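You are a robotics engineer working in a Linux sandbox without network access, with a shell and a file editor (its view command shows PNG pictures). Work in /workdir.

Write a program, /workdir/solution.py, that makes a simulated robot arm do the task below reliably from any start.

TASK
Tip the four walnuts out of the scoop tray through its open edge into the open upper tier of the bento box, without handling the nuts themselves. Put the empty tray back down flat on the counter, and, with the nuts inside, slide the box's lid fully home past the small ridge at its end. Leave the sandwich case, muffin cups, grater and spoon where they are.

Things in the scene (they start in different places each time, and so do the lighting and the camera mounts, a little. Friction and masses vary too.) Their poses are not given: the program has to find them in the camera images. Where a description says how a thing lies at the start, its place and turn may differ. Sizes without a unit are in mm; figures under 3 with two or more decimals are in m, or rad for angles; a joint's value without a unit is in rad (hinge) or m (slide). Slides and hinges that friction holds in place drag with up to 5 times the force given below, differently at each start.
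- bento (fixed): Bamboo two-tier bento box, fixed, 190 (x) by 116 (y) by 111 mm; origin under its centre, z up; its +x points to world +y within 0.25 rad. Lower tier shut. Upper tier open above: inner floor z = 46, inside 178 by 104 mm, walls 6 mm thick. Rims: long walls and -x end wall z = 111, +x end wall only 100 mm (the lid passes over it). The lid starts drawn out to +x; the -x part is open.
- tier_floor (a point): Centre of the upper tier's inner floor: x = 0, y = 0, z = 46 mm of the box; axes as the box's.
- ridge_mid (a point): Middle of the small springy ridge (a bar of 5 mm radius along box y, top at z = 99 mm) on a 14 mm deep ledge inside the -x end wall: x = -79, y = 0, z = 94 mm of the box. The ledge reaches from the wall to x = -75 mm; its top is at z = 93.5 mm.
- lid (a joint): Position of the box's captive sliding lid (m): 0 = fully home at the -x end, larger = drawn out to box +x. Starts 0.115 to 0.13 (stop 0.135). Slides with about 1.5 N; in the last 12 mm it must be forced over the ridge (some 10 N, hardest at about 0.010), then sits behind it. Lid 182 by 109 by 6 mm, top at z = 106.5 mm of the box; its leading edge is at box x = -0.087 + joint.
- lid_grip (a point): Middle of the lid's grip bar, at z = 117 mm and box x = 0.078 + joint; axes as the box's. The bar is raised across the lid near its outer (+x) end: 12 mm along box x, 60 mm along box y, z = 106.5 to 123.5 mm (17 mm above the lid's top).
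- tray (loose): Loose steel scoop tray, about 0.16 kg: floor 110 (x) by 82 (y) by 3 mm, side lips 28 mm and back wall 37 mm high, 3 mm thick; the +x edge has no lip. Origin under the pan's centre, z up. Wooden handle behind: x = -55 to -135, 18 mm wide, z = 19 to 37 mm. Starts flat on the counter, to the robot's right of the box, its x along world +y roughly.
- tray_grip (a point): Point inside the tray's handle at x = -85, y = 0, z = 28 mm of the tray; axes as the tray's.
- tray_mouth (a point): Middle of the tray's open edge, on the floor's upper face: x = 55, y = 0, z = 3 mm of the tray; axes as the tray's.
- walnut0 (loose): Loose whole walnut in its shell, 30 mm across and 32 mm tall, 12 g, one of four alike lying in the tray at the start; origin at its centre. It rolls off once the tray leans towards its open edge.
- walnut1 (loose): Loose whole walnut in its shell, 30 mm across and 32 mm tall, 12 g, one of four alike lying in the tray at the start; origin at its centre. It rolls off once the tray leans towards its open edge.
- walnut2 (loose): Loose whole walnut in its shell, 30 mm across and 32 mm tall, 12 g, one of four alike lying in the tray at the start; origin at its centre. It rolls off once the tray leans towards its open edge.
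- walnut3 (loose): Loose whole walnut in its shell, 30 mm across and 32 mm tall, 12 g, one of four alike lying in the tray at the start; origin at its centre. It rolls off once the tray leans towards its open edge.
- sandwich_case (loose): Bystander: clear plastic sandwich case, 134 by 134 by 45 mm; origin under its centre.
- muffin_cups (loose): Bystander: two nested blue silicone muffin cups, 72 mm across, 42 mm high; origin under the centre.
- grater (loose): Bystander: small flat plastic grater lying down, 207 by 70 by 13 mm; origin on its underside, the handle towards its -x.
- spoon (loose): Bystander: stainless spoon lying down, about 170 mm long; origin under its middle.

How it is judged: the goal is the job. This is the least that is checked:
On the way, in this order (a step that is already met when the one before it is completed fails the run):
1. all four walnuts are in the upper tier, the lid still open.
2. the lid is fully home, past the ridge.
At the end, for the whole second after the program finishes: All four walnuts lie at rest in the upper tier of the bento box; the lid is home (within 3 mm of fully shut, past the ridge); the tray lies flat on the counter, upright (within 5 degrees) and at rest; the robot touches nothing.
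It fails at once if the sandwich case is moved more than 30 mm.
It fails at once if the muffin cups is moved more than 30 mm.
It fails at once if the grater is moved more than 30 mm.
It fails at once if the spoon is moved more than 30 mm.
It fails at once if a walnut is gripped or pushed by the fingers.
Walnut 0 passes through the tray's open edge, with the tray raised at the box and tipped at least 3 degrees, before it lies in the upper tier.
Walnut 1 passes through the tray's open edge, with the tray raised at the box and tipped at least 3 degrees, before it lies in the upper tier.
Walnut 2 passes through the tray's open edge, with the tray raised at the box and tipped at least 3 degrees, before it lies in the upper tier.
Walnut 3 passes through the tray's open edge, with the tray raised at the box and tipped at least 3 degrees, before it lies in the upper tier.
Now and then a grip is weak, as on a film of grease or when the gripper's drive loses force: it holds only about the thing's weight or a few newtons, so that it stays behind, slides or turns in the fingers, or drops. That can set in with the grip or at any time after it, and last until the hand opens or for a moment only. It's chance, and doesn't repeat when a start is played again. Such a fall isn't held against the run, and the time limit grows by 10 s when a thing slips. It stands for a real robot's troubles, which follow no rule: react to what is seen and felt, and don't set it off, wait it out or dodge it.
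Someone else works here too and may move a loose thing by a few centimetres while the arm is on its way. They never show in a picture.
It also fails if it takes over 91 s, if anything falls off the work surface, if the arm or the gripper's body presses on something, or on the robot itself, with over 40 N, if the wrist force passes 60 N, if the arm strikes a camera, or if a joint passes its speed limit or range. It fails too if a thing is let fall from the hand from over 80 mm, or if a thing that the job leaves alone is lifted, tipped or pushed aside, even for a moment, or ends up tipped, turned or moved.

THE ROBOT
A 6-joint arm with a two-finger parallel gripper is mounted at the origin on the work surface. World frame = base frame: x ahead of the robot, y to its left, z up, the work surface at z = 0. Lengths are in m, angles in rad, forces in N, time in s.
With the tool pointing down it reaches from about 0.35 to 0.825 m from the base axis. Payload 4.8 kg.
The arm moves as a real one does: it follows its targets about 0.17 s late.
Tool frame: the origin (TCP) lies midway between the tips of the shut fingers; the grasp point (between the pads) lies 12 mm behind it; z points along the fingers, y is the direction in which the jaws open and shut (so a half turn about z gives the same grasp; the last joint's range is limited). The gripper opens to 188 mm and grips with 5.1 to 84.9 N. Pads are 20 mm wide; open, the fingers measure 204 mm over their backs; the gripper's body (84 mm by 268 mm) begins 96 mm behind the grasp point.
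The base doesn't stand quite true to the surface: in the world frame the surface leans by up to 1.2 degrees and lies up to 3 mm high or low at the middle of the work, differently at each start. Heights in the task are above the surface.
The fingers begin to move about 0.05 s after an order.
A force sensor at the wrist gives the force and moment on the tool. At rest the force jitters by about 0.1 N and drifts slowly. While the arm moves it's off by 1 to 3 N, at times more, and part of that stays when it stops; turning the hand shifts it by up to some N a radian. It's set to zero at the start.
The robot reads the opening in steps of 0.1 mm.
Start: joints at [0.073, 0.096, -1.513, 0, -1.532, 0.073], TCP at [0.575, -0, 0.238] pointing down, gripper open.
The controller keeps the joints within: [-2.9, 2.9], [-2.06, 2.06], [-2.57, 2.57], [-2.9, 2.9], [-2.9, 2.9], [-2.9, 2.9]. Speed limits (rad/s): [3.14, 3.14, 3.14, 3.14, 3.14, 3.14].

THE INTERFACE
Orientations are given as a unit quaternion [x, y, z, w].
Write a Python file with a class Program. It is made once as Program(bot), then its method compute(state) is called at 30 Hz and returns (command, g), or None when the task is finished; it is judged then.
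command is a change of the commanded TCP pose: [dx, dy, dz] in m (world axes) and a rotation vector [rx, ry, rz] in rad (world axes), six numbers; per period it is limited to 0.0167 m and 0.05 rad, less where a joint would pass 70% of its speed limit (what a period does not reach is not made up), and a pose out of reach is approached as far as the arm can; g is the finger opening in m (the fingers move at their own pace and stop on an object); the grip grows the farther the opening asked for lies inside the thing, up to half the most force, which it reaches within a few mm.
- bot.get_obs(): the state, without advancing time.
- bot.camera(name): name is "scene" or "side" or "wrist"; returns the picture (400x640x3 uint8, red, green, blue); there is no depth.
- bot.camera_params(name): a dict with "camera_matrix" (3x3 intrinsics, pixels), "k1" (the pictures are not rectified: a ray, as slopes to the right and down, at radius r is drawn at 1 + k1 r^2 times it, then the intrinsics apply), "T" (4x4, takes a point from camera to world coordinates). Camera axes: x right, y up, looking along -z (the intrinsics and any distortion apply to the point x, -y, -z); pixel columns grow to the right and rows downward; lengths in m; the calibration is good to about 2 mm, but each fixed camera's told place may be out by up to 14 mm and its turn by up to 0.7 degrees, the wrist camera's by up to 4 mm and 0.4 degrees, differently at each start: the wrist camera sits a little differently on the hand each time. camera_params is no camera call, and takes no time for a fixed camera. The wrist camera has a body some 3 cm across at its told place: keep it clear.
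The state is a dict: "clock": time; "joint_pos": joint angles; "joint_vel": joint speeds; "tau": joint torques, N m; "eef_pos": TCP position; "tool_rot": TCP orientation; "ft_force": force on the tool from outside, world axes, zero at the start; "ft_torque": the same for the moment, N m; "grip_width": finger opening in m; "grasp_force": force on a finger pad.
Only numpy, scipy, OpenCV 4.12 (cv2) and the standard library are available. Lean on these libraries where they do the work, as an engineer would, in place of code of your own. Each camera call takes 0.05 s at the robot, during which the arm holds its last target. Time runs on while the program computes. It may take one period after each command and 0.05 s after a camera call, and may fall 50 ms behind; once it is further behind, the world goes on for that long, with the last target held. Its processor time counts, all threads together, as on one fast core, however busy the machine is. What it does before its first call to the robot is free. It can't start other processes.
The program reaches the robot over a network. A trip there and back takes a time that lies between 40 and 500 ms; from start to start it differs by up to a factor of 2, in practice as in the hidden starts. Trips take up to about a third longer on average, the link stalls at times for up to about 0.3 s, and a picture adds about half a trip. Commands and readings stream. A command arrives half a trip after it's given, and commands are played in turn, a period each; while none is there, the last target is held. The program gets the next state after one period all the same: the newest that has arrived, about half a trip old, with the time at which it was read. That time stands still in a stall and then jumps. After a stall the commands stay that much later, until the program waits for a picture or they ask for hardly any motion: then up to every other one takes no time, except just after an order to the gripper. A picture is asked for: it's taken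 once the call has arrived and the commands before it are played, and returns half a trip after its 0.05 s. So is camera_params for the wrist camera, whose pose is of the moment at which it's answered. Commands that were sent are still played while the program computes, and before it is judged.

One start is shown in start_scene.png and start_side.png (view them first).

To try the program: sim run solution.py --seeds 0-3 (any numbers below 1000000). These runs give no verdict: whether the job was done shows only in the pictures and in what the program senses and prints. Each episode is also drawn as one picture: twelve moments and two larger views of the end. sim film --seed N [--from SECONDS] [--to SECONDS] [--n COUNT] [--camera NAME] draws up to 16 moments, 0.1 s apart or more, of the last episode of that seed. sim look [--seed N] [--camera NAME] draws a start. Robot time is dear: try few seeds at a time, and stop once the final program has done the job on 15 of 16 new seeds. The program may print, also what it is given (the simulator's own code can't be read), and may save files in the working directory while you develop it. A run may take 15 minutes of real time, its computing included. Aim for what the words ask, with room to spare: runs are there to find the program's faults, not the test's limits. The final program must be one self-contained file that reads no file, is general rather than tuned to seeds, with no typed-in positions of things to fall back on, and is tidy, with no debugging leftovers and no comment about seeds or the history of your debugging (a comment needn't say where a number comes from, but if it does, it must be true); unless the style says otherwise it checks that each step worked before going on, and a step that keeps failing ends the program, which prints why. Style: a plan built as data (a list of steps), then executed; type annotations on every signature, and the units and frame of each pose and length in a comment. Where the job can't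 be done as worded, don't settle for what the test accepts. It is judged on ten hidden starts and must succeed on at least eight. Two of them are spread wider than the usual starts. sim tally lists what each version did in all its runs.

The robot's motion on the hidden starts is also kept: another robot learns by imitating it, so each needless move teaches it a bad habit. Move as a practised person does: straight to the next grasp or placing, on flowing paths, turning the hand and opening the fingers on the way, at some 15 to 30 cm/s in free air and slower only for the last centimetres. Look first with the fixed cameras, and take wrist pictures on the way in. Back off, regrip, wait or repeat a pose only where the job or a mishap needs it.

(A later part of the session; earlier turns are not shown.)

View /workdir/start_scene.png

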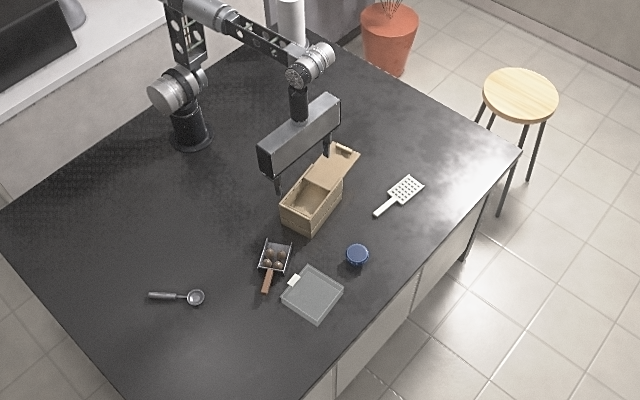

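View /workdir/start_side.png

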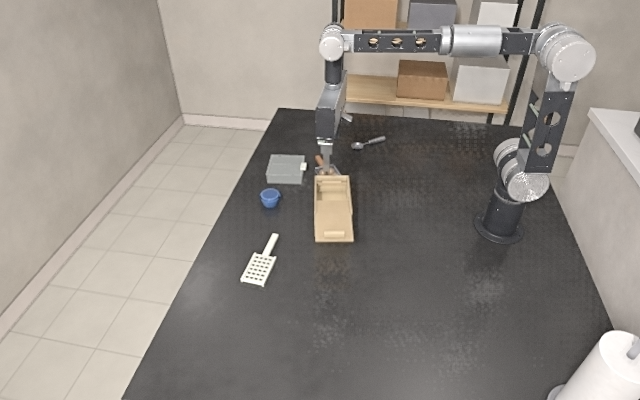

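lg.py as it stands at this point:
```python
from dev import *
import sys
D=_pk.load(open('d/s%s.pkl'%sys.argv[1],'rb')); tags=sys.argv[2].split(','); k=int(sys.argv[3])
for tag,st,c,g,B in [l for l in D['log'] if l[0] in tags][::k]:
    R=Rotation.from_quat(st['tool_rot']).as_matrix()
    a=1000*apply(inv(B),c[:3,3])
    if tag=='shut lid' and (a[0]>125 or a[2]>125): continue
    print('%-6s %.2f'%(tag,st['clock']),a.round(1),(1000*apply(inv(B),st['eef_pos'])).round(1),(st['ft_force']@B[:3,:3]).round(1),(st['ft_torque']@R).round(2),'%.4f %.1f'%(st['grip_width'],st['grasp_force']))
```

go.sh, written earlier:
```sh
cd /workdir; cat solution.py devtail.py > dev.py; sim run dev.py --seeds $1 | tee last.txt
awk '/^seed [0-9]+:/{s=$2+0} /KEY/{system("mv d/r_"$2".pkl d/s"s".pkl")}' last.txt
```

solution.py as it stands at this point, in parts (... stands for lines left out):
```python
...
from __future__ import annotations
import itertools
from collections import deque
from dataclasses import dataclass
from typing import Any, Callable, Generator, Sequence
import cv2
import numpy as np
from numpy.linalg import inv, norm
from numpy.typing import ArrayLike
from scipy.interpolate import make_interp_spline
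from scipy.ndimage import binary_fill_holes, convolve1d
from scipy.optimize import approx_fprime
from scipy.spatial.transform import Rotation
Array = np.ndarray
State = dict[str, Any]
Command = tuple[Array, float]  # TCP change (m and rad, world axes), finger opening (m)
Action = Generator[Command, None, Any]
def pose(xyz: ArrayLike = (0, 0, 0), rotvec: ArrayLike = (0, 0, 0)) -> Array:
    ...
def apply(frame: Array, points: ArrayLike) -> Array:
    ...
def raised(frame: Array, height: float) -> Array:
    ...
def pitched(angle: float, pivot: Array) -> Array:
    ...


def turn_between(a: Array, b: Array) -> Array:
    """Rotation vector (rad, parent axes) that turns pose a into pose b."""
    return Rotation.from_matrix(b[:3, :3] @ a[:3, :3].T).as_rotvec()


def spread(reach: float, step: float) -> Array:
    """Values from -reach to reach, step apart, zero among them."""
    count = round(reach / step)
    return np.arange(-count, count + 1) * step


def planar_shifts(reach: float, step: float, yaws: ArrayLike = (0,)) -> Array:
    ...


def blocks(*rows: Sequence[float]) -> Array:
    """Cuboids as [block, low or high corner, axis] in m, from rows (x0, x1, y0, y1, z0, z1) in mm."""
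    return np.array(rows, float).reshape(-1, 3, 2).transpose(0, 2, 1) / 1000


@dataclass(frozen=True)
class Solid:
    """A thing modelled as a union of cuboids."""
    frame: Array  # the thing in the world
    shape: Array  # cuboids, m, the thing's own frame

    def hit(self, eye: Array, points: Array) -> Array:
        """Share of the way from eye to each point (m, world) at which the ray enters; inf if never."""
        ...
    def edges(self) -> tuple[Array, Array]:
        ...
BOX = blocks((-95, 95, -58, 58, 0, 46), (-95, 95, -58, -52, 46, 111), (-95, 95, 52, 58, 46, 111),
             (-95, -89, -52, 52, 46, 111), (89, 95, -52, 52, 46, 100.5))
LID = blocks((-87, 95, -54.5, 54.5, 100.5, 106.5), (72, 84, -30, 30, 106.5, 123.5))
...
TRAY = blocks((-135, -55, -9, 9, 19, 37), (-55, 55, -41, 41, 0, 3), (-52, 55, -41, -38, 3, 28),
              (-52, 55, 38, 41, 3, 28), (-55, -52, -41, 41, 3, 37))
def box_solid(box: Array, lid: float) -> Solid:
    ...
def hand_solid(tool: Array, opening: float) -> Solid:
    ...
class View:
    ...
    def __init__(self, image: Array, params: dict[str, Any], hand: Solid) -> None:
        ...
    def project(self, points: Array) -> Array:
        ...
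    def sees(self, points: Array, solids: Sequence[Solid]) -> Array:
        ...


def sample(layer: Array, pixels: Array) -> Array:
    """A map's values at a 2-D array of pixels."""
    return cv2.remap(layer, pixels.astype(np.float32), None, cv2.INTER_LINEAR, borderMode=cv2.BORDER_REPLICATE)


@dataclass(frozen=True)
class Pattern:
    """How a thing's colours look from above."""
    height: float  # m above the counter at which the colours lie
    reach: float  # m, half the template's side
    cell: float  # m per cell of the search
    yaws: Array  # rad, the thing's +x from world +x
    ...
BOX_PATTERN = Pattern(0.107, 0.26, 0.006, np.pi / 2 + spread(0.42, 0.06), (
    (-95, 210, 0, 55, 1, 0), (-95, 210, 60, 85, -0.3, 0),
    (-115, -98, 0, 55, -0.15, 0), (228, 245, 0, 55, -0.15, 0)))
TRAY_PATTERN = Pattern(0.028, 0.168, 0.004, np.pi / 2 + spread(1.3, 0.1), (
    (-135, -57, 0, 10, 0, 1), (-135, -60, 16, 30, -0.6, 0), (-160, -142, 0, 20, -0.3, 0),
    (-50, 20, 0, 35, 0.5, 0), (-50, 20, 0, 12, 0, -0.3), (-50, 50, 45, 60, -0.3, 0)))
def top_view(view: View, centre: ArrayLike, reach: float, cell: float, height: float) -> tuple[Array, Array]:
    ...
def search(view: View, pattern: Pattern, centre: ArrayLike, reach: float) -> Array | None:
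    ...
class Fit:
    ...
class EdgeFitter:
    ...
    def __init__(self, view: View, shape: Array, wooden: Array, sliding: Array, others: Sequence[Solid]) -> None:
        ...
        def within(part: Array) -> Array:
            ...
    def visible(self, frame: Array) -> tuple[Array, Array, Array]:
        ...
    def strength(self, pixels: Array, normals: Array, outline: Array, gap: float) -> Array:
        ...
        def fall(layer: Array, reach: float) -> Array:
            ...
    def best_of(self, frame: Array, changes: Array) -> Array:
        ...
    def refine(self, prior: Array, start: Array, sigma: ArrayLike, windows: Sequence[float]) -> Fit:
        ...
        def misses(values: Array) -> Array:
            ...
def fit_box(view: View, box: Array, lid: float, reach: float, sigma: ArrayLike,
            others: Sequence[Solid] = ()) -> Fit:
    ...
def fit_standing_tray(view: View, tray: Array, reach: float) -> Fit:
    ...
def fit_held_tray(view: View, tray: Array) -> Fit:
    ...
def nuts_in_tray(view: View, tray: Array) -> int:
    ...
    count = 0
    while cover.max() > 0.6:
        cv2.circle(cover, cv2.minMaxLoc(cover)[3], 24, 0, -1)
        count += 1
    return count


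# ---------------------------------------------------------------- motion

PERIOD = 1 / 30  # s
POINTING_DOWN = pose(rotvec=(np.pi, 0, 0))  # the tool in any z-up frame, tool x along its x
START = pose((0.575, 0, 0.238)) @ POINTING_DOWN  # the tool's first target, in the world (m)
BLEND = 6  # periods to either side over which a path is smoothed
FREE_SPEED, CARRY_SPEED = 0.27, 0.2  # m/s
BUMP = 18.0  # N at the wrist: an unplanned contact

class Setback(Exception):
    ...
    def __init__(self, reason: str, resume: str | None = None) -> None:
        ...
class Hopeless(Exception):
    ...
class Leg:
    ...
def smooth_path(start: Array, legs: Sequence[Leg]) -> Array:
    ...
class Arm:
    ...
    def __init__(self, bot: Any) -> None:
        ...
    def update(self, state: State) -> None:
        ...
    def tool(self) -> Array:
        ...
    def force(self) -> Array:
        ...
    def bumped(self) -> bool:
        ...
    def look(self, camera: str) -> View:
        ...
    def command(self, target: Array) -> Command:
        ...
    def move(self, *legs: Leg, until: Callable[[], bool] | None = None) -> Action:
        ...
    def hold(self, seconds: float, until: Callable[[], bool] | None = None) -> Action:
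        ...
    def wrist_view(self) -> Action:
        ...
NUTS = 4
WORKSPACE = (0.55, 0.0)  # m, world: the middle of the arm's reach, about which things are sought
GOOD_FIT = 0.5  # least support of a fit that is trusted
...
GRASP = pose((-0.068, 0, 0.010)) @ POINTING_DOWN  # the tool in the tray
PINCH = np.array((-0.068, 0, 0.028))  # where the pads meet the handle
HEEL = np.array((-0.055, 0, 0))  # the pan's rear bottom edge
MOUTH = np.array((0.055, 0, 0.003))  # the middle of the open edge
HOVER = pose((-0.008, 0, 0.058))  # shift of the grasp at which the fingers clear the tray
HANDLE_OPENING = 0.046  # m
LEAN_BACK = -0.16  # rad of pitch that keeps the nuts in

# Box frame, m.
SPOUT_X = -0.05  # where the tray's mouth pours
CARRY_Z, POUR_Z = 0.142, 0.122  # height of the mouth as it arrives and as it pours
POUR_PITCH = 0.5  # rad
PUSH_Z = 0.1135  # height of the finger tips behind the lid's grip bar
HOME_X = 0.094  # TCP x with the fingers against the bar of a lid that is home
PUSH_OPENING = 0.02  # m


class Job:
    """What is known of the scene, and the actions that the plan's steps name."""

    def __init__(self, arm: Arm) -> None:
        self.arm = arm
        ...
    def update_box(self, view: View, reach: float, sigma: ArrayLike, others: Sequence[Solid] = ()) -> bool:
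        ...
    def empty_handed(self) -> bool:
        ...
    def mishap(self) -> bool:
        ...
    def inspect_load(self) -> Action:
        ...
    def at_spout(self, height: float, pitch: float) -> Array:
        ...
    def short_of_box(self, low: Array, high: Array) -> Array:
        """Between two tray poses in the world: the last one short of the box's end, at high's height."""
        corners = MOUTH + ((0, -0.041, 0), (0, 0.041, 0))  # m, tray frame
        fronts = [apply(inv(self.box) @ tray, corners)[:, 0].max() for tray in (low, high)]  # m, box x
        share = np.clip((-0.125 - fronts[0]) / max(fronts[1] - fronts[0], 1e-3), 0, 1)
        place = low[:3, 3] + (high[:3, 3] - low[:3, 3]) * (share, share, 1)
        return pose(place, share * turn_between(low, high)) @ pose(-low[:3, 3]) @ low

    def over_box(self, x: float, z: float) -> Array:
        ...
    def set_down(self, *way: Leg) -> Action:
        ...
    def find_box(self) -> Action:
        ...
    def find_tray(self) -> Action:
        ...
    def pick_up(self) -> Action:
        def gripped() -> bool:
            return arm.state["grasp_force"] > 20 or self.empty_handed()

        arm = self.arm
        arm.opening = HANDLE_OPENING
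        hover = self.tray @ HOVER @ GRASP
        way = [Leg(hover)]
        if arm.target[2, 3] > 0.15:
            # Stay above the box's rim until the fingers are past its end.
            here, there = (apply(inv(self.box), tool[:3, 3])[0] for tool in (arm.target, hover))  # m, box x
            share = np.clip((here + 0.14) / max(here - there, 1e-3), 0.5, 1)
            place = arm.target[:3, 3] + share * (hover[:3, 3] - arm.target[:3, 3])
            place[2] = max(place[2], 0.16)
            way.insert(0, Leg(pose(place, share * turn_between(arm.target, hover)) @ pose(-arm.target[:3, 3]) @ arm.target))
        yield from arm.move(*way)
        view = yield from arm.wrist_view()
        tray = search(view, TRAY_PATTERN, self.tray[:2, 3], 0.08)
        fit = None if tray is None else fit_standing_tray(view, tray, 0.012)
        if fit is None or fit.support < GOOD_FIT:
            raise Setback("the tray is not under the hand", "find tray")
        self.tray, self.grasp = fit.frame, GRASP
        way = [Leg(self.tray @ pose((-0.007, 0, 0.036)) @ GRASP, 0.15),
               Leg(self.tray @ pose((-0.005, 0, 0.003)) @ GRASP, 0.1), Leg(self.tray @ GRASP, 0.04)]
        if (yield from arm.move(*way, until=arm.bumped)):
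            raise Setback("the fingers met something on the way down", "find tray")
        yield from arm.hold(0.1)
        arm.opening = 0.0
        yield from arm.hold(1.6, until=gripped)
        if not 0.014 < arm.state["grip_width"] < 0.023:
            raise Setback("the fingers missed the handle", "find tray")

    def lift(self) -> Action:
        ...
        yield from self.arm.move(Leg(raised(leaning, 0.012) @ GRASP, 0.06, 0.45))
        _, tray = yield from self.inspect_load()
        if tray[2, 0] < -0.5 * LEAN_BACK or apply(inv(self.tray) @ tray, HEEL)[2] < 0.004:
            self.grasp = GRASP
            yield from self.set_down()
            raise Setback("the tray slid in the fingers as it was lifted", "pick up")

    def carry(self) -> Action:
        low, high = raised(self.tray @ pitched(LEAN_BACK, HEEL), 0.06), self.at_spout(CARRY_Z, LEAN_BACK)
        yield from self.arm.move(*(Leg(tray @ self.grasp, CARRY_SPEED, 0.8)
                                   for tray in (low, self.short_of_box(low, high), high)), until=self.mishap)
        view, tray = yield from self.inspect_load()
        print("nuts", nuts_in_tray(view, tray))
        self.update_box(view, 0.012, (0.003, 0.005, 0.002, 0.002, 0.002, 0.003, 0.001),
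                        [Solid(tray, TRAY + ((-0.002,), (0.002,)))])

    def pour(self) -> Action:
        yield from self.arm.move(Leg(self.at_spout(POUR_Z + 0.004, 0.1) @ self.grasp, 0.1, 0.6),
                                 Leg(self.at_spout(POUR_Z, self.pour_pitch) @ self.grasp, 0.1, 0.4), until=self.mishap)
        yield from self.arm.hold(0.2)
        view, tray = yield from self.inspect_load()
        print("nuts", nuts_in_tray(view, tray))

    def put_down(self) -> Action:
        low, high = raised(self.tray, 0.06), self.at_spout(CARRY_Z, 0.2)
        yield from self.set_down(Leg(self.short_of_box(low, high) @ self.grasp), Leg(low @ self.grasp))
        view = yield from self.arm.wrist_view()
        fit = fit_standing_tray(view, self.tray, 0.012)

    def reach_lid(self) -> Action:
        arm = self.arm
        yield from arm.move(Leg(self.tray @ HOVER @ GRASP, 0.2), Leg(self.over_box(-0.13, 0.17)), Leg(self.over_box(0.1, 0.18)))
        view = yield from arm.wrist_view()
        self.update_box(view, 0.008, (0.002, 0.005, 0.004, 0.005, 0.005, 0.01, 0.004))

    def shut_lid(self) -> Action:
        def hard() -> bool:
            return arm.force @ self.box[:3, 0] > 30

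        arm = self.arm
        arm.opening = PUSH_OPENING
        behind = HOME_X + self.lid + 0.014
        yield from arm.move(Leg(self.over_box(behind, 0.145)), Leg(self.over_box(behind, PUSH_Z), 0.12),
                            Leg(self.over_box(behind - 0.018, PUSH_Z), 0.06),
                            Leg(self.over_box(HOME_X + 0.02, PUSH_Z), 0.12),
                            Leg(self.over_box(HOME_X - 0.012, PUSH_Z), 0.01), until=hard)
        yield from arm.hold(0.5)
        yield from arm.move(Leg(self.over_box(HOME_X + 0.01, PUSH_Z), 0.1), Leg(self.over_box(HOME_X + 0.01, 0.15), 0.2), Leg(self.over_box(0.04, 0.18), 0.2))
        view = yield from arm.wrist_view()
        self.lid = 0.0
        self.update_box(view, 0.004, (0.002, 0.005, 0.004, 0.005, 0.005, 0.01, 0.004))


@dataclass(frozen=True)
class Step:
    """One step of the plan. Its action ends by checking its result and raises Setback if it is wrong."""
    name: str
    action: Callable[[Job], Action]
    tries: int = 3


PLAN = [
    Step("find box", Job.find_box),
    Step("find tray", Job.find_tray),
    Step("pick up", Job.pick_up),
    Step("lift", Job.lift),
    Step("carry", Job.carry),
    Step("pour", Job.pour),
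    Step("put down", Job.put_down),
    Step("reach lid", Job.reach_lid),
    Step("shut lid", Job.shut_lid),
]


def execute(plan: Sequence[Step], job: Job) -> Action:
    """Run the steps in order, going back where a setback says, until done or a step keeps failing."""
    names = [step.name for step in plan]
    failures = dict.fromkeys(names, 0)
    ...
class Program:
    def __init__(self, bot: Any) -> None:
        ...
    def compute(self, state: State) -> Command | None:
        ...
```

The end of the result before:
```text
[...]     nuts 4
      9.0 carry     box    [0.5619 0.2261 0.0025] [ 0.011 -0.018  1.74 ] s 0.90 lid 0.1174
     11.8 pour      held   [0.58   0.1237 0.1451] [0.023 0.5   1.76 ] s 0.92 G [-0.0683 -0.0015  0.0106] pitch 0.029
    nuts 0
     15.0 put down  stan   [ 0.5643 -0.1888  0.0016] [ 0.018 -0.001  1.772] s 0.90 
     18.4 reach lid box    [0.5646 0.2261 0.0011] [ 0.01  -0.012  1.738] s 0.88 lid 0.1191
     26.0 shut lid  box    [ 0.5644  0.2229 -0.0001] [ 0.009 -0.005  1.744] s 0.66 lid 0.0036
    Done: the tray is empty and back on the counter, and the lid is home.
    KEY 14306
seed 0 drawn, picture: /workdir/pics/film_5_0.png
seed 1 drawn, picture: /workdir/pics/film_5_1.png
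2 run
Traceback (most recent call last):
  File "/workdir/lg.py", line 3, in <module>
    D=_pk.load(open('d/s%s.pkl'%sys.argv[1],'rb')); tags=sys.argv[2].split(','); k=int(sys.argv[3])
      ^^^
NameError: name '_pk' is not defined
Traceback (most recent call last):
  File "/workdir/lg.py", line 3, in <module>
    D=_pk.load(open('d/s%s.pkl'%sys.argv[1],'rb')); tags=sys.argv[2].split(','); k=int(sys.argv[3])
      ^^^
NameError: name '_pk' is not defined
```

```bash
cd /workdir; sed -i 's/^import sys/import sys,pickle as _pk/' lg.py; python3 lg.py 0 "shut lid" 3;python3 lg.py 1 "shut lid" 4
```

View /workdir/pics/film_5_0.png

```text
shut lid 19.11 [117.7   0.  113.5] [160.    2.2 112.3] [ 4.5  4.6 -4. ] [0.76 1.32 0.13] 0.0201 2.7
shut lid 19.21 [113.4   0.  113.5] [147.9   2.3 112.2] [ 5.   5.1 -3.4] [0.83 1.31 0.11] 0.0201 2.7
shut lid 19.31 [112.   -0.  113.5] [136.2   2.5 112.2] [ 4.1  5.8 -4.5] [0.9  1.25 0.12] 0.0201 2.7
shut lid 19.41 [111.    0.  113.5] [126.1   2.5 112.2] [ 3.9  4.8 -4.7] [0.84 1.2  0.11] 0.0201 2.6
shut lid 19.51 [110.    0.  113.5] [119.4   2.5 112.3] [ 3.9  4.2 -3.9] [0.81 1.17 0.12] 0.0201 2.5
shut lid 19.60 [109.    0.  113.5] [116.1   2.5 112.3] [ 4.7  4.2 -4.2] [0.84 1.16 0.1 ] 0.0201 2.4
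shut lid 19.71 [108.    0.  113.5] [114.1   2.5 112.3] [ 4.3  4.6 -3.6] [0.84 1.17 0.11] 0.0201 2.4
shut lid 19.81 [107.    0.  113.5] [112.8   2.5 112.3] [ 4.4  4.5 -3.9] [0.84 1.17 0.11] 0.0201 2.4
shut lid 19.91 [106.    0.  113.5] [111.8   2.5 112.3] [ 4.3  4.6 -3.8] [0.87 1.17 0.1 ] 0.0201 2.4
shut lid 20.01 [105.    0.  113.5] [110.8   2.6 112.3] [ 4.5  4.7 -3.9] [0.87 1.18 0.12] 0.0201 2.4
shut lid 20.11 [104.    0.  113.5] [109.8   2.6 112.3] [ 4.4  4.4 -3.7] [0.87 1.19 0.12] 0.0201 2.4
shut lid 20.20 [103.    0.  113.5] [108.8   2.6 112.3] [ 4.4  4.7 -3.6] [0.89 1.17 0.11] 0.0201 2.4
shut lid 20.31 [102.    0.  113.5] [107.8   2.5 112.4] [ 4.6  4.3 -4. ] [0.79 1.16 0.11] 0.0201 2.4
shut lid 20.41 [101.    0.  113.5] [106.8   2.5 112.4] [ 4.4  4.5 -3.7] [0.82 1.17 0.11] 0.0201 2.4
shut lid 20.50 [100.    0.  113.5] [106.7   2.5 112.4] [ 6.3  4.4 -4.3] [0.85 1.65 0.15] 0.0201 3.4
shut lid 20.61 [ 99.    0.  113.5] [106.6   2.5 112.4] [ 8.2  4.  -4.9] [0.78 2.07 0.15] 0.0201 4.3
shut lid 20.70 [ 98.    0.  113.5] [106.5   2.5 112.5] [ 9.8  3.7 -5.7] [0.71 2.38 0.17] 0.0201 4.8
shut lid 20.80 [ 97.    0.  113.5] [106.4   2.5 112.5] [11.3  3.6 -6. ] [0.66 2.82 0.17] 0.0201 5.9
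shut lid 20.91 [ 96.    0.  113.5] [106.4   2.5 112.5] [13.2  3.4 -6.8] [0.61 3.25 0.2 ] 0.0201 6.8
shut lid 21.00 [ 95.    0.  113.5] [106.2   2.5 112.6] [14.5  3.3 -7.3] [0.57 3.59 0.19] 0.0201 7.4
shut lid 21.11 [ 94.    0.  113.5] [106.2   2.5 112.6] [16.4  2.8 -7.7] [0.49 4.01 0.19] 0.0201 8.4
shut lid 21.21 [ 93.    0.  113.5] [104.9   2.5 112.6] [14.   3.8 -6.3] [0.68 3.44 0.19] 0.0201 7.2
shut lid 21.30 [ 92.    0.  113.5] [103.4   2.5 112.5] [12.   4.9 -5.1] [0.88 2.92 0.18] 0.0201 6.2
shut lid 21.40 [ 91.    0.  113.5] [102.    2.5 112.5] [10.4  5.4 -3.9] [1.06 2.56 0.18] 0.0201 5.5
shut lid 21.51 [ 90.    0.  113.5] [100.2   2.5 112.5] [ 7.9  5.2 -4.1] [0.91 1.89 0.17] 0.0201 3.9
shut lid 21.60 [ 89.    0.  113.5] [ 98.6   2.6 112.5] [ 6.3  4.4 -3.5] [0.85 1.53 0.13] 0.0201 3.2
shut lid 21.71 [ 88.    0.  113.5] [ 96.8   2.6 112.4] [ 4.7  4.6 -3.4] [0.84 1.22 0.1 ] 0.0201 2.5
shut lid 21.81 [ 87.    0.  113.5] [ 95.2   2.6 112.4] [ 4.8  4.5 -2.9] [0.9  1.14 0.11] 0.0201 2.4
shut lid 21.91 [ 86.    0.  113.5] [ 95.    2.6 112.5] [ 8.6  3.9 -4.3] [0.74 2.11 0.14] 0.0201 4.4
shut lid 22.00 [ 85.    0.  113.5] [ 94.9   2.6 112.5] [11.8  3.3 -6. ] [0.53 2.86 0.15] 0.0201 6.0
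shut lid 22.10 [ 84.    0.  113.5] [ 94.8   2.6 112.6] [14.1  3.6 -6.5] [0.63 3.42 0.17] 0.0201 7.1
shut lid 22.21 [ 83.    0.  113.5] [ 94.8   2.6 112.6] [16.   3.3 -7.5] [0.63 3.88 0.19] 0.0201 8.1
shut lid 22.31 [ 82.3   0.  113.5] [ 94.8   2.6 112.7] [17.8  3.1 -8. ] [0.56 4.27 0.19] 0.0201 8.9
shut lid 22.41 [ 82.    0.  113.5] [ 94.7   2.6 112.7] [19.5  2.8 -8.6] [0.5  4.69 0.2 ] 0.0201 9.8
shut lid 22.50 [ 82.    0.  113.5] [ 94.7   2.6 112.7] [21.   2.6 -9. ] [0.46 5.03 0.2 ] 0.0201 10.5
shut lid 22.61 [ 82.    0.  113.5] [ 94.6   2.6 112.8] [22.3  2.6 -9.6] [0.39 5.36 0.22] 0.0201 11.2
shut lid 22.71 [ 82.    0.  113.5] [ 94.6   2.6 112.8] [23.1  2.  -9.9] [0.37 5.52 0.22] 0.0201 11.5
shut lid 22.81 [ 82.    0.  113.5] [ 94.6   2.6 112.8] [ 23.3   2.1 -10.1] [0.34 5.58 0.22] 0.0201 11.7
shut lid 22.91 [ 82.    0.  113.5] [ 94.6   2.6 112.8] [ 23.5   2.1 -10.1] [0.34 5.59 0.21] 0.0201 11.7
shut lid 23.01 [ 82.    0.  113.5] [ 94.6   2.6 112.8] [ 23.5   2.1 -10.1] [0.32 5.58 0.21] 0.0201 11.7
shut lid 23.11 [ 82.4   0.  113.5] [ 94.6   2.6 112.8] [ 23.4   2.  -10.1] [0.32 5.61 0.21] 0.0201 11.7
shut lid 23.21 [ 85.4   0.  113.5] [ 94.6   2.6 112.8] [ 23.4   2.  -10.2] [0.33 5.59 0.21] 0.0201 11.7
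shut lid 23.31 [ 92.2   0.  114. ] [ 94.6   2.6 112.8] [ 23.5   2.  -10.1] [0.32 5.6  0.21] 0.0201 11.7
shut lid 23.41 [ 99.4   0.  118.6] [ 94.6   2.6 112.8] [ 23.4   2.1 -10.1] [0.32 5.59 0.21] 0.0201 11.7
shut lid 20.45 [118.8   0.  113.5] [152.3   0.7 113.8] [ 4.7  0.9 -4.4] [0.48 0.9  0.03] 0.0200 1.8
shut lid 20.58 [113.1  -0.  113.5] [136.    0.8 114. ] [ 3.3  2.2 -3.3] [0.42 0.87 0.04] 0.0200 1.8
shut lid 20.73 [111.5   0.  113.5] [121.3   0.9 114.1] [ 3.2  1.4 -2.8] [0.38 0.79 0.03] 0.0200 1.7
shut lid 20.85 [110.1   0.  113.5] [114.3   1.  114.2] [ 3.3  1.5 -3.1] [0.35 0.74 0.02] 0.0200 1.6
shut lid 20.99 [108.8   0.  113.5] [111.5   1.  114.2] [ 3.9  1.8 -2.3] [0.49 0.75 0.06] 0.0200 1.5
shut lid 21.12 [107.5  -0.  113.5] [110.2   0.7 114.3] [ 4.   2.3 -1.1] [0.63 0.75 0.05] 0.0200 1.5
shut lid 21.25 [106.1  -0.  113.5] [109.1   0.4 114.3] [ 3.8  2.5 -0.8] [0.68 0.75 0.07] 0.0201 1.5
shut lid 21.38 [104.8   0.  113.5] [107.8   0.2 114.4] [3.8 2.6 0.1] [0.7  0.74 0.06] 0.0201 1.5
shut lid 21.52 [103.5   0.  113.5] [106.8   0.  114.4] [5.7 3.  0.7] [0.79 1.11 0.07] 0.0201 2.3
shut lid 21.65 [102.1   0.  113.5] [106.6   0.  114.4] [8.3 3.2 0.6] [0.88 1.69 0.08] 0.0201 3.5
shut lid 21.79 [100.8  -0.  113.5] [106.6   0.  114.4] [10.5  3.4  0.5] [0.97 2.23 0.12] 0.0201 4.6
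shut lid 21.92 [ 99.5  -0.  113.5] [106.4  -0.  114.4] [11.6  4.2  0.8] [1.1  2.52 0.15] 0.0201 5.3
shut lid 22.05 [ 98.1  -0.  113.5] [106.4  -0.  114.4] [12.9  4.6  0.9] [1.24 2.86 0.15] 0.0201 6.0
shut lid 22.19 [ 96.8   0.  113.5] [106.3  -0.  114.4] [14.7  5.2  1.1] [1.4  3.21 0.17] 0.0201 6.8
shut lid 22.32 [ 95.5   0.  113.5] [106.3  -0.1 114.5] [15.7  5.8  1.4] [1.54 3.55 0.2 ] 0.0201 7.5
shut lid 22.45 [ 94.1   0.  113.5] [104.2  -0.  114.5] [12.1  4.3  1.1] [1.19 2.59 0.17] 0.0201 5.3
shut lid 22.59 [ 92.8  -0.  113.5] [100.5   0.1 114.5] [8.6 2.2 1.5] [0.75 1.67 0.09] 0.0201 3.5
shut lid 22.73 [ 91.5  -0.  113.5] [ 95.3  -0.2 114.4] [3.1 1.6 1. ] [0.6  0.68 0.07] 0.0201 1.5
shut lid 22.86 [ 90.1  -0.  113.5] [ 95.1  -0.2 114.5] [9.  2.4 1.1] [0.74 1.85 0.09] 0.0201 3.9
shut lid 22.98 [ 88.8  -0.  113.5] [ 95.   -0.2 114.5] [11.2  3.5  1.2] [1.   2.43 0.13] 0.0201 5.1
shut lid 23.12 [ 87.5   0.  113.5] [ 95.   -0.2 114.5] [12.8  4.2  1.3] [1.15 2.77 0.16] 0.0201 5.8
shut lid 23.25 [ 86.1   0.  113.5] [ 95.   -0.3 114.6] [14.2  4.7  1.7] [1.29 3.12 0.18] 0.0201 6.6
shut lid 23.39 [ 84.8  -0.  113.5] [ 94.9  -0.3 114.6] [15.8  5.3  1.9] [1.45 3.48 0.19] 0.0201 7.4
shut lid 23.52 [ 83.5   0.  113.5] [ 94.9  -0.3 114.6] [17.2  5.7  2.1] [1.59 3.83 0.2 ] 0.0201 8.1
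shut lid 23.65 [ 82.4   0.  113.5] [ 94.8  -0.3 114.6] [18.8  6.6  2.4] [1.72 4.19 0.23] 0.0201 8.8
shut lid 23.79 [ 82.    0.  113.5] [ 94.8  -0.3 114.7] [20.3  6.7  2.6] [1.83 4.58 0.24] 0.0201 9.7
shut lid 23.92 [ 82.    0.  113.5] [ 94.8  -0.3 114.7] [21.5  6.5  2.2] [1.78 4.87 0.24] 0.0201 10.3
shut lid 24.05 [ 82.    0.  113.5] [ 94.8  -0.3 114.7] [22.2  6.3  2. ] [1.76 5.02 0.25] 0.0201 10.6
shut lid 24.19 [ 82.    0.  113.5] [ 94.7  -0.3 114.7] [22.3  6.3  2. ] [1.73 5.02 0.25] 0.0201 10.6
shut lid 24.32 [ 82.    0.  113.5] [ 94.7  -0.3 114.7] [22.2  6.3  1.9] [1.74 5.03 0.25] 0.0201 10.6
shut lid 24.46 [ 82.1   0.  113.5] [ 94.7  -0.3 114.7] [22.3  6.3  2. ] [1.73 5.02 0.24] 0.0201 10.6
shut lid 24.59 [ 85.4   0.  113.5] [ 94.7  -0.3 114.7] [22.2  6.2  1.9] [1.73 5.02 0.25] 0.0201 10.6
shut lid 24.73 [ 94.8   0.  114.8] [ 94.7  -0.3 114.7] [22.3  6.2  2.1] [1.73 5.02 0.25] 0.0201 10.6
```

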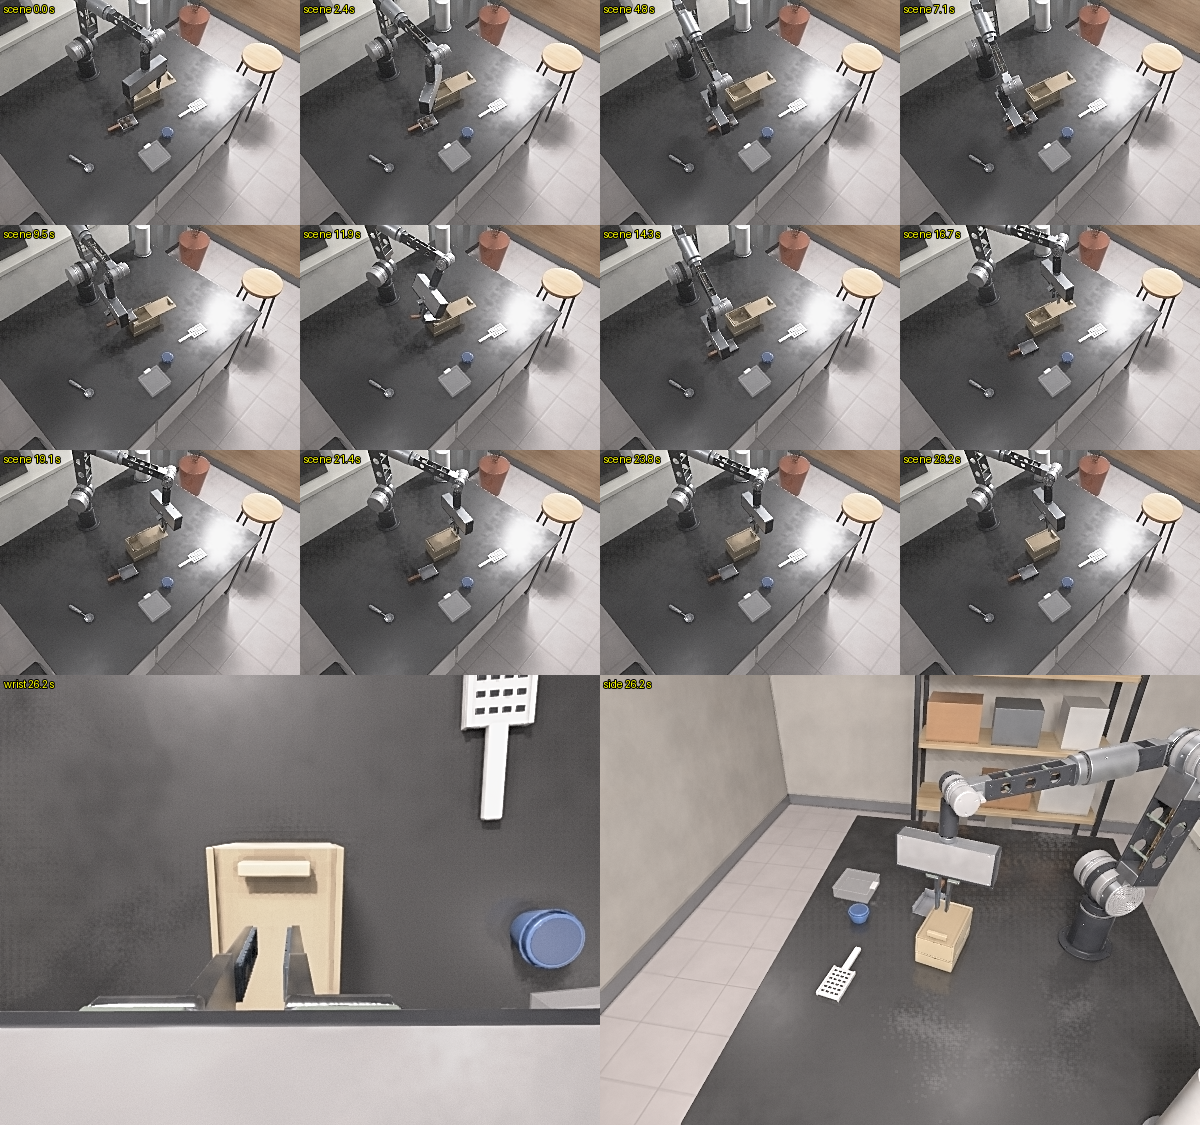

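```bash
cd /workdir; python3 - <<'E'
s=open('solution.py').read()
def rep(a,b):
    global s
    assert s.count(a)==1,a
    s=s.replace(a,b)
rep('''def spread(''','''def part_way(a: Array, b: Array, share: float) -> Array:
    """The pose a share of the way from pose a to pose b, in their common frame."""
    return pose(a[:3, 3] + share * (b - a)[:3, 3], share * turn_between(a, b)) @ pose(-a[:3, 3]) @ a


def spread(''')
rep('''        place = low[:3, 3] + (high[:3, 3] - low[:3, 3]) * (share, share, 1)
        return pose(place, share * turn_between(low, high)) @ pose(-low[:3, 3]) @ low
''','''        between = part_way(low, high, share)
        return raised(between, high[2, 3] - between[2, 3])
''')
a=s.index('            place = arm.target[:3, 3] + share'); b=s.index('        yield from arm.move(*way)\n')
s=s[:a]+'''            between = part_way(arm.target, hover, share)
            way.insert(0, Leg(raised(between, max(0.0, 0.15 - between[2, 3]))))
'''+s[b:]
rep('''

# ---------------------------------------------------------------- motion''','''

def stray_nut_score(view: View, centre: Array, solids: Sequence[Solid]) -> float:
    """Up to 1 for a brown ball on the counter around centre (m, world), clear of the solids."""
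    grid, colours = top_view(view, centre, 0.25, 0.004, centre[2] + 0.015)
    padded = [Solid(solid.frame, solid.shape + ((-0.004,), (0.004,))) for solid in solids]
    brown = colours[..., 0] > 0.6
    free = brown.copy()
    free[brown] = view.sees(grid[brown], padded)
    radius = np.hypot(*np.meshgrid(spread(0.028, 0.004), spread(0.028, 0.004)))  # m
    core, ring = radius < 0.012, (radius > 0.021) & (radius < 0.029)
    return float((cv2.filter2D(free.astype(np.float32), -1, core / core.sum())
                  - cv2.filter2D(brown.astype(np.float32), -1, ring / ring.sum())).max())


# ---------------------------------------------------------------- motion''')
a=s.index('    def carry('); b=s.index('@dataclass(frozen=True)\nclass Step')
s=s[:a]+'''    def carry(self) -> Action:
        """Bring the tray's mouth over the opening, and see that it is there."""
        low, high = raised(self.tray @ pitched(LEAN_BACK, HEEL), 0.06), self.at_spout(CARRY_Z, LEAN_BACK)
        yield from self.move_tray(*(Leg(tray @ self.grasp, CARRY_SPEED, 0.8)
                                    for tray in (low, self.short_of_box(low, high), high)))
        view, tray = yield from self.inspect_load()
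        print("nuts", nuts_in_tray(view, tray))
        self.update_box(view, 0.012, (0.003, 0.005, 0.002, 0.002, 0.002, 0.003, 0.001),
                        [Solid(tray, TRAY + ((-0.002,), (0.002,)))])

    def pour(self) -> Action:
        """Tip the tray about its mouth, and see that it is empty."""
        yield from self.move_tray(Leg(self.at_spout(POUR_Z + 0.004, 0.1) @ self.grasp, 0.1, 0.6),
                                  Leg(self.at_spout(POUR_Z, self.pour_pitch) @ self.grasp, 0.1, 0.4))
        yield from self.arm.hold(0.2)
        view, tray = yield from self.inspect_load()
        left = nuts_in_tray(view, tray)
        if left:
            self.pour_pitch += 0.12
            raise Setback(f"{left} of the walnuts stayed in the tray")

    def put_down(self) -> Action:
        """Stand the tray where it was taken from, and see that it lies flat."""
        low, high = raised(self.tray, 0.06), self.at_spout(CARRY_Z, 0.2)
        yield from self.set_down(Leg(self.short_of_box(low, high) @ self.grasp), Leg(low @ self.grasp))
        view = yield from self.arm.wrist_view()
        fit = fit_standing_tray(view, self.tray, 0.012)

    def reach_lid(self) -> Action:
        """Pass over the open box, measure it and its lid, and see that no walnut lies beside it."""
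        arm = self.arm
        yield from arm.move(Leg(self.tray @ HOVER @ GRASP, 0.2), Leg(self.over_box(-0.13, 0.17)), Leg(self.over_box(-0.025, 0.185)))
        view = yield from arm.wrist_view()
        self.update_box(view, 0.008, (0.005, 0.005, 0.004, 0.005, 0.005, 0.01, 0.004))
        print("stray", stray_nut_score(view, self.box[:3, 3], [box_solid(self.box, self.lid), Solid(self.tray, TRAY)]))

    def shut_lid(self) -> Action:
        """Push the grip bar with the fingers' sides until the lid's end stop is felt, then draw off."""
        def gap() -> float:
            return apply(inv(self.box), arm.tool[:3, 3])[0] - HOME_X  # m, box x

        def push() -> float:
            return arm.force @ self.box[:3, 0]  # N, along box x

        def stopped() -> bool:
            return push() > (STOP_FORCE if gap() < HOME_SLACK else MAX_PUSH)

        arm = self.arm
        arm.opening = PUSH_OPENING
        behind = HOME_X + self.lid + 0.015  # m, box x
        way = (Leg(self.over_box(behind - 0.02, 0.152)), Leg(self.over_box(behind, 0.14)),
               Leg(self.over_box(behind, PUSH_Z), 0.12), Leg(self.over_box(behind - 0.02, PUSH_Z), 0.07),
               Leg(self.over_box(HOME_X + 0.015, PUSH_Z), 0.13), Leg(self.over_box(HOME_X - 0.006, PUSH_Z), 0.04),
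               Leg(self.over_box(HOME_X - OVERTRAVEL, PUSH_Z), 0.015))
        if not (yield from arm.move(*way, until=stopped)):
            yield from arm.hold(1.2, until=stopped)
        home = abs(gap()) < HOME_SLACK and push() > 0.7 * STOP_FORCE
        print("home", home, gap(), push())
        clear = HOME_X + gap() + 0.006  # m, box x
        yield from arm.move(Leg(self.over_box(clear, PUSH_Z + 0.003), 0.08), Leg(self.over_box(clear, 0.175), 0.2))
        view = yield from arm.wrist_view()
        self.lid = 0.0
        self.update_box(view, 0.004, (0.002, 0.005, 0.004, 0.005, 0.005, 0.01, 0.004))


'''+s[b:]
rep('''PUSH_OPENING = 0.02  # m
''','''HOME_SLACK = 0.007  # the most that HOME_X may be off; the ridge stops the lid 0.012 short of it
OVERTRAVEL = 0.018  # how far the target may pass HOME_X; the arm gives way by about 1 mm for 2 N
STOP_FORCE, MAX_PUSH = 14.0, 28.0  # N: a push that shows the end stop, and one that shows a jam
PUSH_OPENING = 0.02  # m
''')
open('solution.py','w').write(s)
E
bash go.sh 2-7
```

```text
seed 2: stopped at 5.92 s: the program stopped with an error, or used up its computing time (5.92 s, 0.56 s of it while the program computed)
  peaks (forces smoothed over 0.04 s; joint_speed as a share of its limit): {'wrist_N': 4.84, 'joint_speed': 0.39}
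  printed:
    Traceback (most recent call last):
      File "/workdir/dev.py", line 794, in _c
        c=_pc(s,st)
      File "/workdir/dev.py", line 761, in compute
        return next(self.commands, None)
      File "/workdir/dev.py", line 739, in execute
        yield from step.action(job)
      File "/workdir/dev.py", line 769, in act
        yield from step.action(job)
      File "/workdir/dev.py", line 648, in carry
        yield from self.move_tray(*(Leg(tray @ self.grasp, CARRY_SPEED, 0.8)
                   ^^^^^^^^^^^^^^
    AttributeError: 'Job' object has no attribute 'move_tray'
      0.1 find box  box    [ 0.4936  0.0595 -0.0003] [-0.001 -0.001  1.362] s 0.73 lid 0.1246
      0.9 find tray stan   [ 0.5689 -0.2176  0.007 ] [-0.008 -0.005  0.963] s 0.70 
      0.9 find tray box    [ 0.4746  0.0418 -0.0017] [ 0.006 -0.013  1.366] s 0.82 lid 0.1253
      3.1 pick up   stan   [ 0.5693 -0.2202 -0.0027] [ 0.002 -0.008  0.975] s 0.91 
      5.9 lift      held   [ 0.5688 -0.2213  0.015 ] [ 0.003 -0.17   0.986] s 0.94 G [-0.0677  0.0016  0.0125] pitch -0.002
    KEY 22697
seed 3: stopped at 6.78 s: the program stopped with an error, or used up its computing time (6.78 s, 0.51 s of it while the program computed)
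  peaks (forces smoothed over 0.04 s; joint_speed as a share of its limit): {'wrist_N': 3.99, 'joint_speed': 0.46}
  printed:
    Traceback (most recent call last):
      File "/workdir/dev.py", line 794, in _c
        c=_pc(s,st)
      File "/workdir/dev.py", line 761, in compute
        return next(self.commands, None)
      File "/workdir/dev.py", line 739, in execute
        yield from step.action(job)
      File "/workdir/dev.py", line 769, in act
        yield from step.action(job)
      File "/workdir/dev.py", line 648, in carry
        yield from self.move_tray(*(Leg(tray @ self.grasp, CARRY_SPEED, 0.8)
                   ^^^^^^^^^^^^^^
    AttributeError: 'Job' object has no attribute 'move_tray'
      0.2 find box  box    [0.4364 0.1987 0.001 ] [-0.001  0.     1.566] s 0.68 lid 0.1228
      1.1 find tray stan   [ 0.508  -0.2126 -0.0057] [-0.006 -0.004  1.775] s 0.84 
      1.1 find tray box    [ 0.4331  0.2024 -0.0006] [-0.003 -0.008  1.583] s 0.87 lid 0.1228
      3.8 pick up   stan   [ 0.5074 -0.2106 -0.0024] [-0.007 -0.001  1.782] s 0.90 
      6.7 lift      held   [ 0.5078 -0.2098  0.0176] [-0.015 -0.153  1.791] s 0.92 G [-0.0689  0.001   0.0106] pitch 0.008
    KEY 08900
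seed 4: stopped at 7.05 s: the program stopped with an error, or used up its computing time (7.05 s, 0.67 s of it while the program computed)
  peaks (forces smoothed over 0.04 s; joint_speed as a share of its limit): {'wrist_N': 4.39, 'joint_speed': 0.38}
  printed:
    Traceback (most recent call last):
      File "/workdir/dev.py", line 794, in _c
        c=_pc(s,st)
      File "/workdir/dev.py", line 761, in compute
        return next(self.commands, None)
      File "/workdir/dev.py", line 739, in execute
        yield from step.action(job)
      File "/workdir/dev.py", line 769, in act
        yield from step.action(job)
      File "/workdir/dev.py", line 648, in carry
        yield from self.move_tray(*(Leg(tray @ self.grasp, CARRY_SPEED, 0.8)
                   ^^^^^^^^^^^^^^
    AttributeError: 'Job' object has no attribute 'move_tray'
      0.2 find box  box    [0.4534 0.1983 0.    ] [0.001 0.001 1.36 ] s 0.75 lid 0.1277
      1.1 find tray stan   [ 0.6137 -0.011   0.0003] [ 0.    -0.001  1.981] s 0.93 
      1.1 find tray box    [0.4503 0.1989 0.0007] [0.023 0.005 1.367] s 0.74 lid 0.1277
      4.0 pick up   stan   [ 0.6135 -0.0099  0.0012] [0.007 0.004 1.981] s 0.94 
      6.8 lift      held   [ 0.6136 -0.0096  0.0207] [ 0.004 -0.151  1.994] s 0.93 G [-0.0686  0.0009  0.0112] pitch 0.005
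    KEY 27307
seed 5: stopped at 6.62 s: the program stopped with an error, or used up its computing time (6.62 s, 0.75 s of it while the program computed)
  peaks (forces smoothed over 0.04 s; joint_speed as a share of its limit): {'wrist_N': 6.48, 'joint_speed': 0.32}
  printed:
    Traceback (most recent call last):
      File "/workdir/dev.py", line 794, in _c
        c=_pc(s,st)
      File "/workdir/dev.py", line 761, in compute
        return next(self.commands, None)
      File "/workdir/dev.py", line 739, in execute
        yield from step.action(job)
      File "/workdir/dev.py", line 769, in act
        yield from step.action(job)
      File "/workdir/dev.py", line 648, in carry
        yield from self.move_tray(*(Leg(tray @ self.grasp, CARRY_SPEED, 0.8)
                   ^^^^^^^^^^^^^^
    AttributeError: 'Job' object has no attribute 'move_tray'
      0.2 find box  box    [ 0.6383  0.055  -0.0001] [-0.001 -0.     1.591] s 0.38 lid 0.1142
      1.1 find tray stan   [ 0.5275 -0.2006 -0.0054] [-0.003  0.001  0.717] s 0.65 
      1.1 find tray box    [ 0.6559  0.042  -0.0003] [0.002 0.001 1.586] s 0.23 lid 0.1213
      3.4 pick up   stan   [ 0.5258 -0.1968  0.0022] [ 0.012 -0.002  0.732] s 0.68 
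      6.3 lift      held   [ 0.5255 -0.197   0.0215] [ 0.014 -0.153  0.741] s 0.65 G [-0.068   0.0011  0.0107] pitch 0.008
    KEY 20110
seed 6: stopped at 6.72 s: the program stopped with an error, or used up its computing time (6.72 s, 0.56 s of it while the program computed)
  peaks (forces smoothed over 0.04 s; joint_speed as a share of its limit): {'wrist_N': 5.23, 'joint_speed': 0.4}
  printed:
    Traceback (most recent call last):
      File "/workdir/dev.py", line 794, in _c
        c=_pc(s,st)
      File "/workdir/dev.py", line 761, in compute
        return next(self.commands, None)
      File "/workdir/dev.py", line 739, in execute
        yield from step.action(job)
      File "/workdir/dev.py", line 769, in act
        yield from step.action(job)
      File "/workdir/dev.py", line 648, in carry
        yield from self.move_tray(*(Leg(tray @ self.grasp, CARRY_SPEED, 0.8)
                   ^^^^^^^^^^^^^^
    AttributeError: 'Job' object has no attribute 'move_tray'
      0.2 find box  box    [0.6379 0.0358 0.0013] [0.001 0.001 1.473] s 0.66 lid 0.1356
      1.1 find tray stan   [ 0.472  -0.0481  0.0081] [ 0.006 -0.003  1.77 ] s 0.76 
      1.1 find tray box    [0.6366 0.035  0.0064] [0.009 0.004 1.494] s 0.78 lid 0.1308
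      3.8 pick up   stan   [ 0.4731 -0.0459  0.0075] [ 0.002 -0.004  1.774] s 0.95 
      6.7 lift      held   [ 0.4743 -0.0457  0.0278] [ 0.    -0.154  1.788] s 0.92 G [-0.0685  0.0021  0.0098] pitch 0.009
    KEY 58456
seed 7: stopped at 6.65 s: the program stopped with an error, or used up its computing time (6.65 s, 0.71 s of it while the program computed)
  peaks (forces smoothed over 0.04 s; joint_speed as a share of its limit): {'wrist_N': 6.66, 'joint_speed': 0.44}
  printed:
    Traceback (most recent call last):
      File "/workdir/dev.py", line 794, in _c
        c=_pc(s,st)
      File "/workdir/dev.py", line 761, in compute
        return next(self.commands, None)
      File "/workdir/dev.py", line 739, in execute
        yield from step.action(job)
      File "/workdir/dev.py", line 769, in act
        yield from step.action(job)
      File "/workdir/dev.py", line 648, in carry
        yield from self.move_tray(*(Leg(tray @ self.grasp, CARRY_SPEED, 0.8)
                   ^^^^^^^^^^^^^^
    AttributeError: 'Job' object has no attribute 'move_tray'
      0.2 find box  box    [0.4498 0.2324 0.0007] [-0.002 -0.001  1.423] s 0.71 lid 0.1196
      0.9 find tray stan   [ 0.4681 -0.1519 -0.0024] [-0.    -0.004  1.774] s 0.85 
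      0.9 find tray box    [0.44   0.2293 0.0032] [ 0.003 -0.012  1.43 ] s 0.78 lid 0.1196
      3.5 pick up   stan   [ 0.4672 -0.1477 -0.0019] [-0.001 -0.01   1.787] s 0.94 
      6.4 lift      held   [ 0.4673 -0.1494  0.0186] [-0.003 -0.169  1.789] s 0.90 G [-0.0667 -0.      0.0101] pitch 0.001
    KEY 80240
seed 2 drawn, picture: /workdir/pics/film_11_2.png
seed 3 drawn, picture: /workdir/pics/film_11_3.png
seed 4 drawn, picture: /workdir/pics/film_11_4.png
seed 5 drawn, picture: /workdir/pics/film_11_5.png
seed 6 drawn, picture: /workdir/pics/film_11_6.png
seed 7 drawn, picture: /workdir/pics/film_11_7.png
6 run
```

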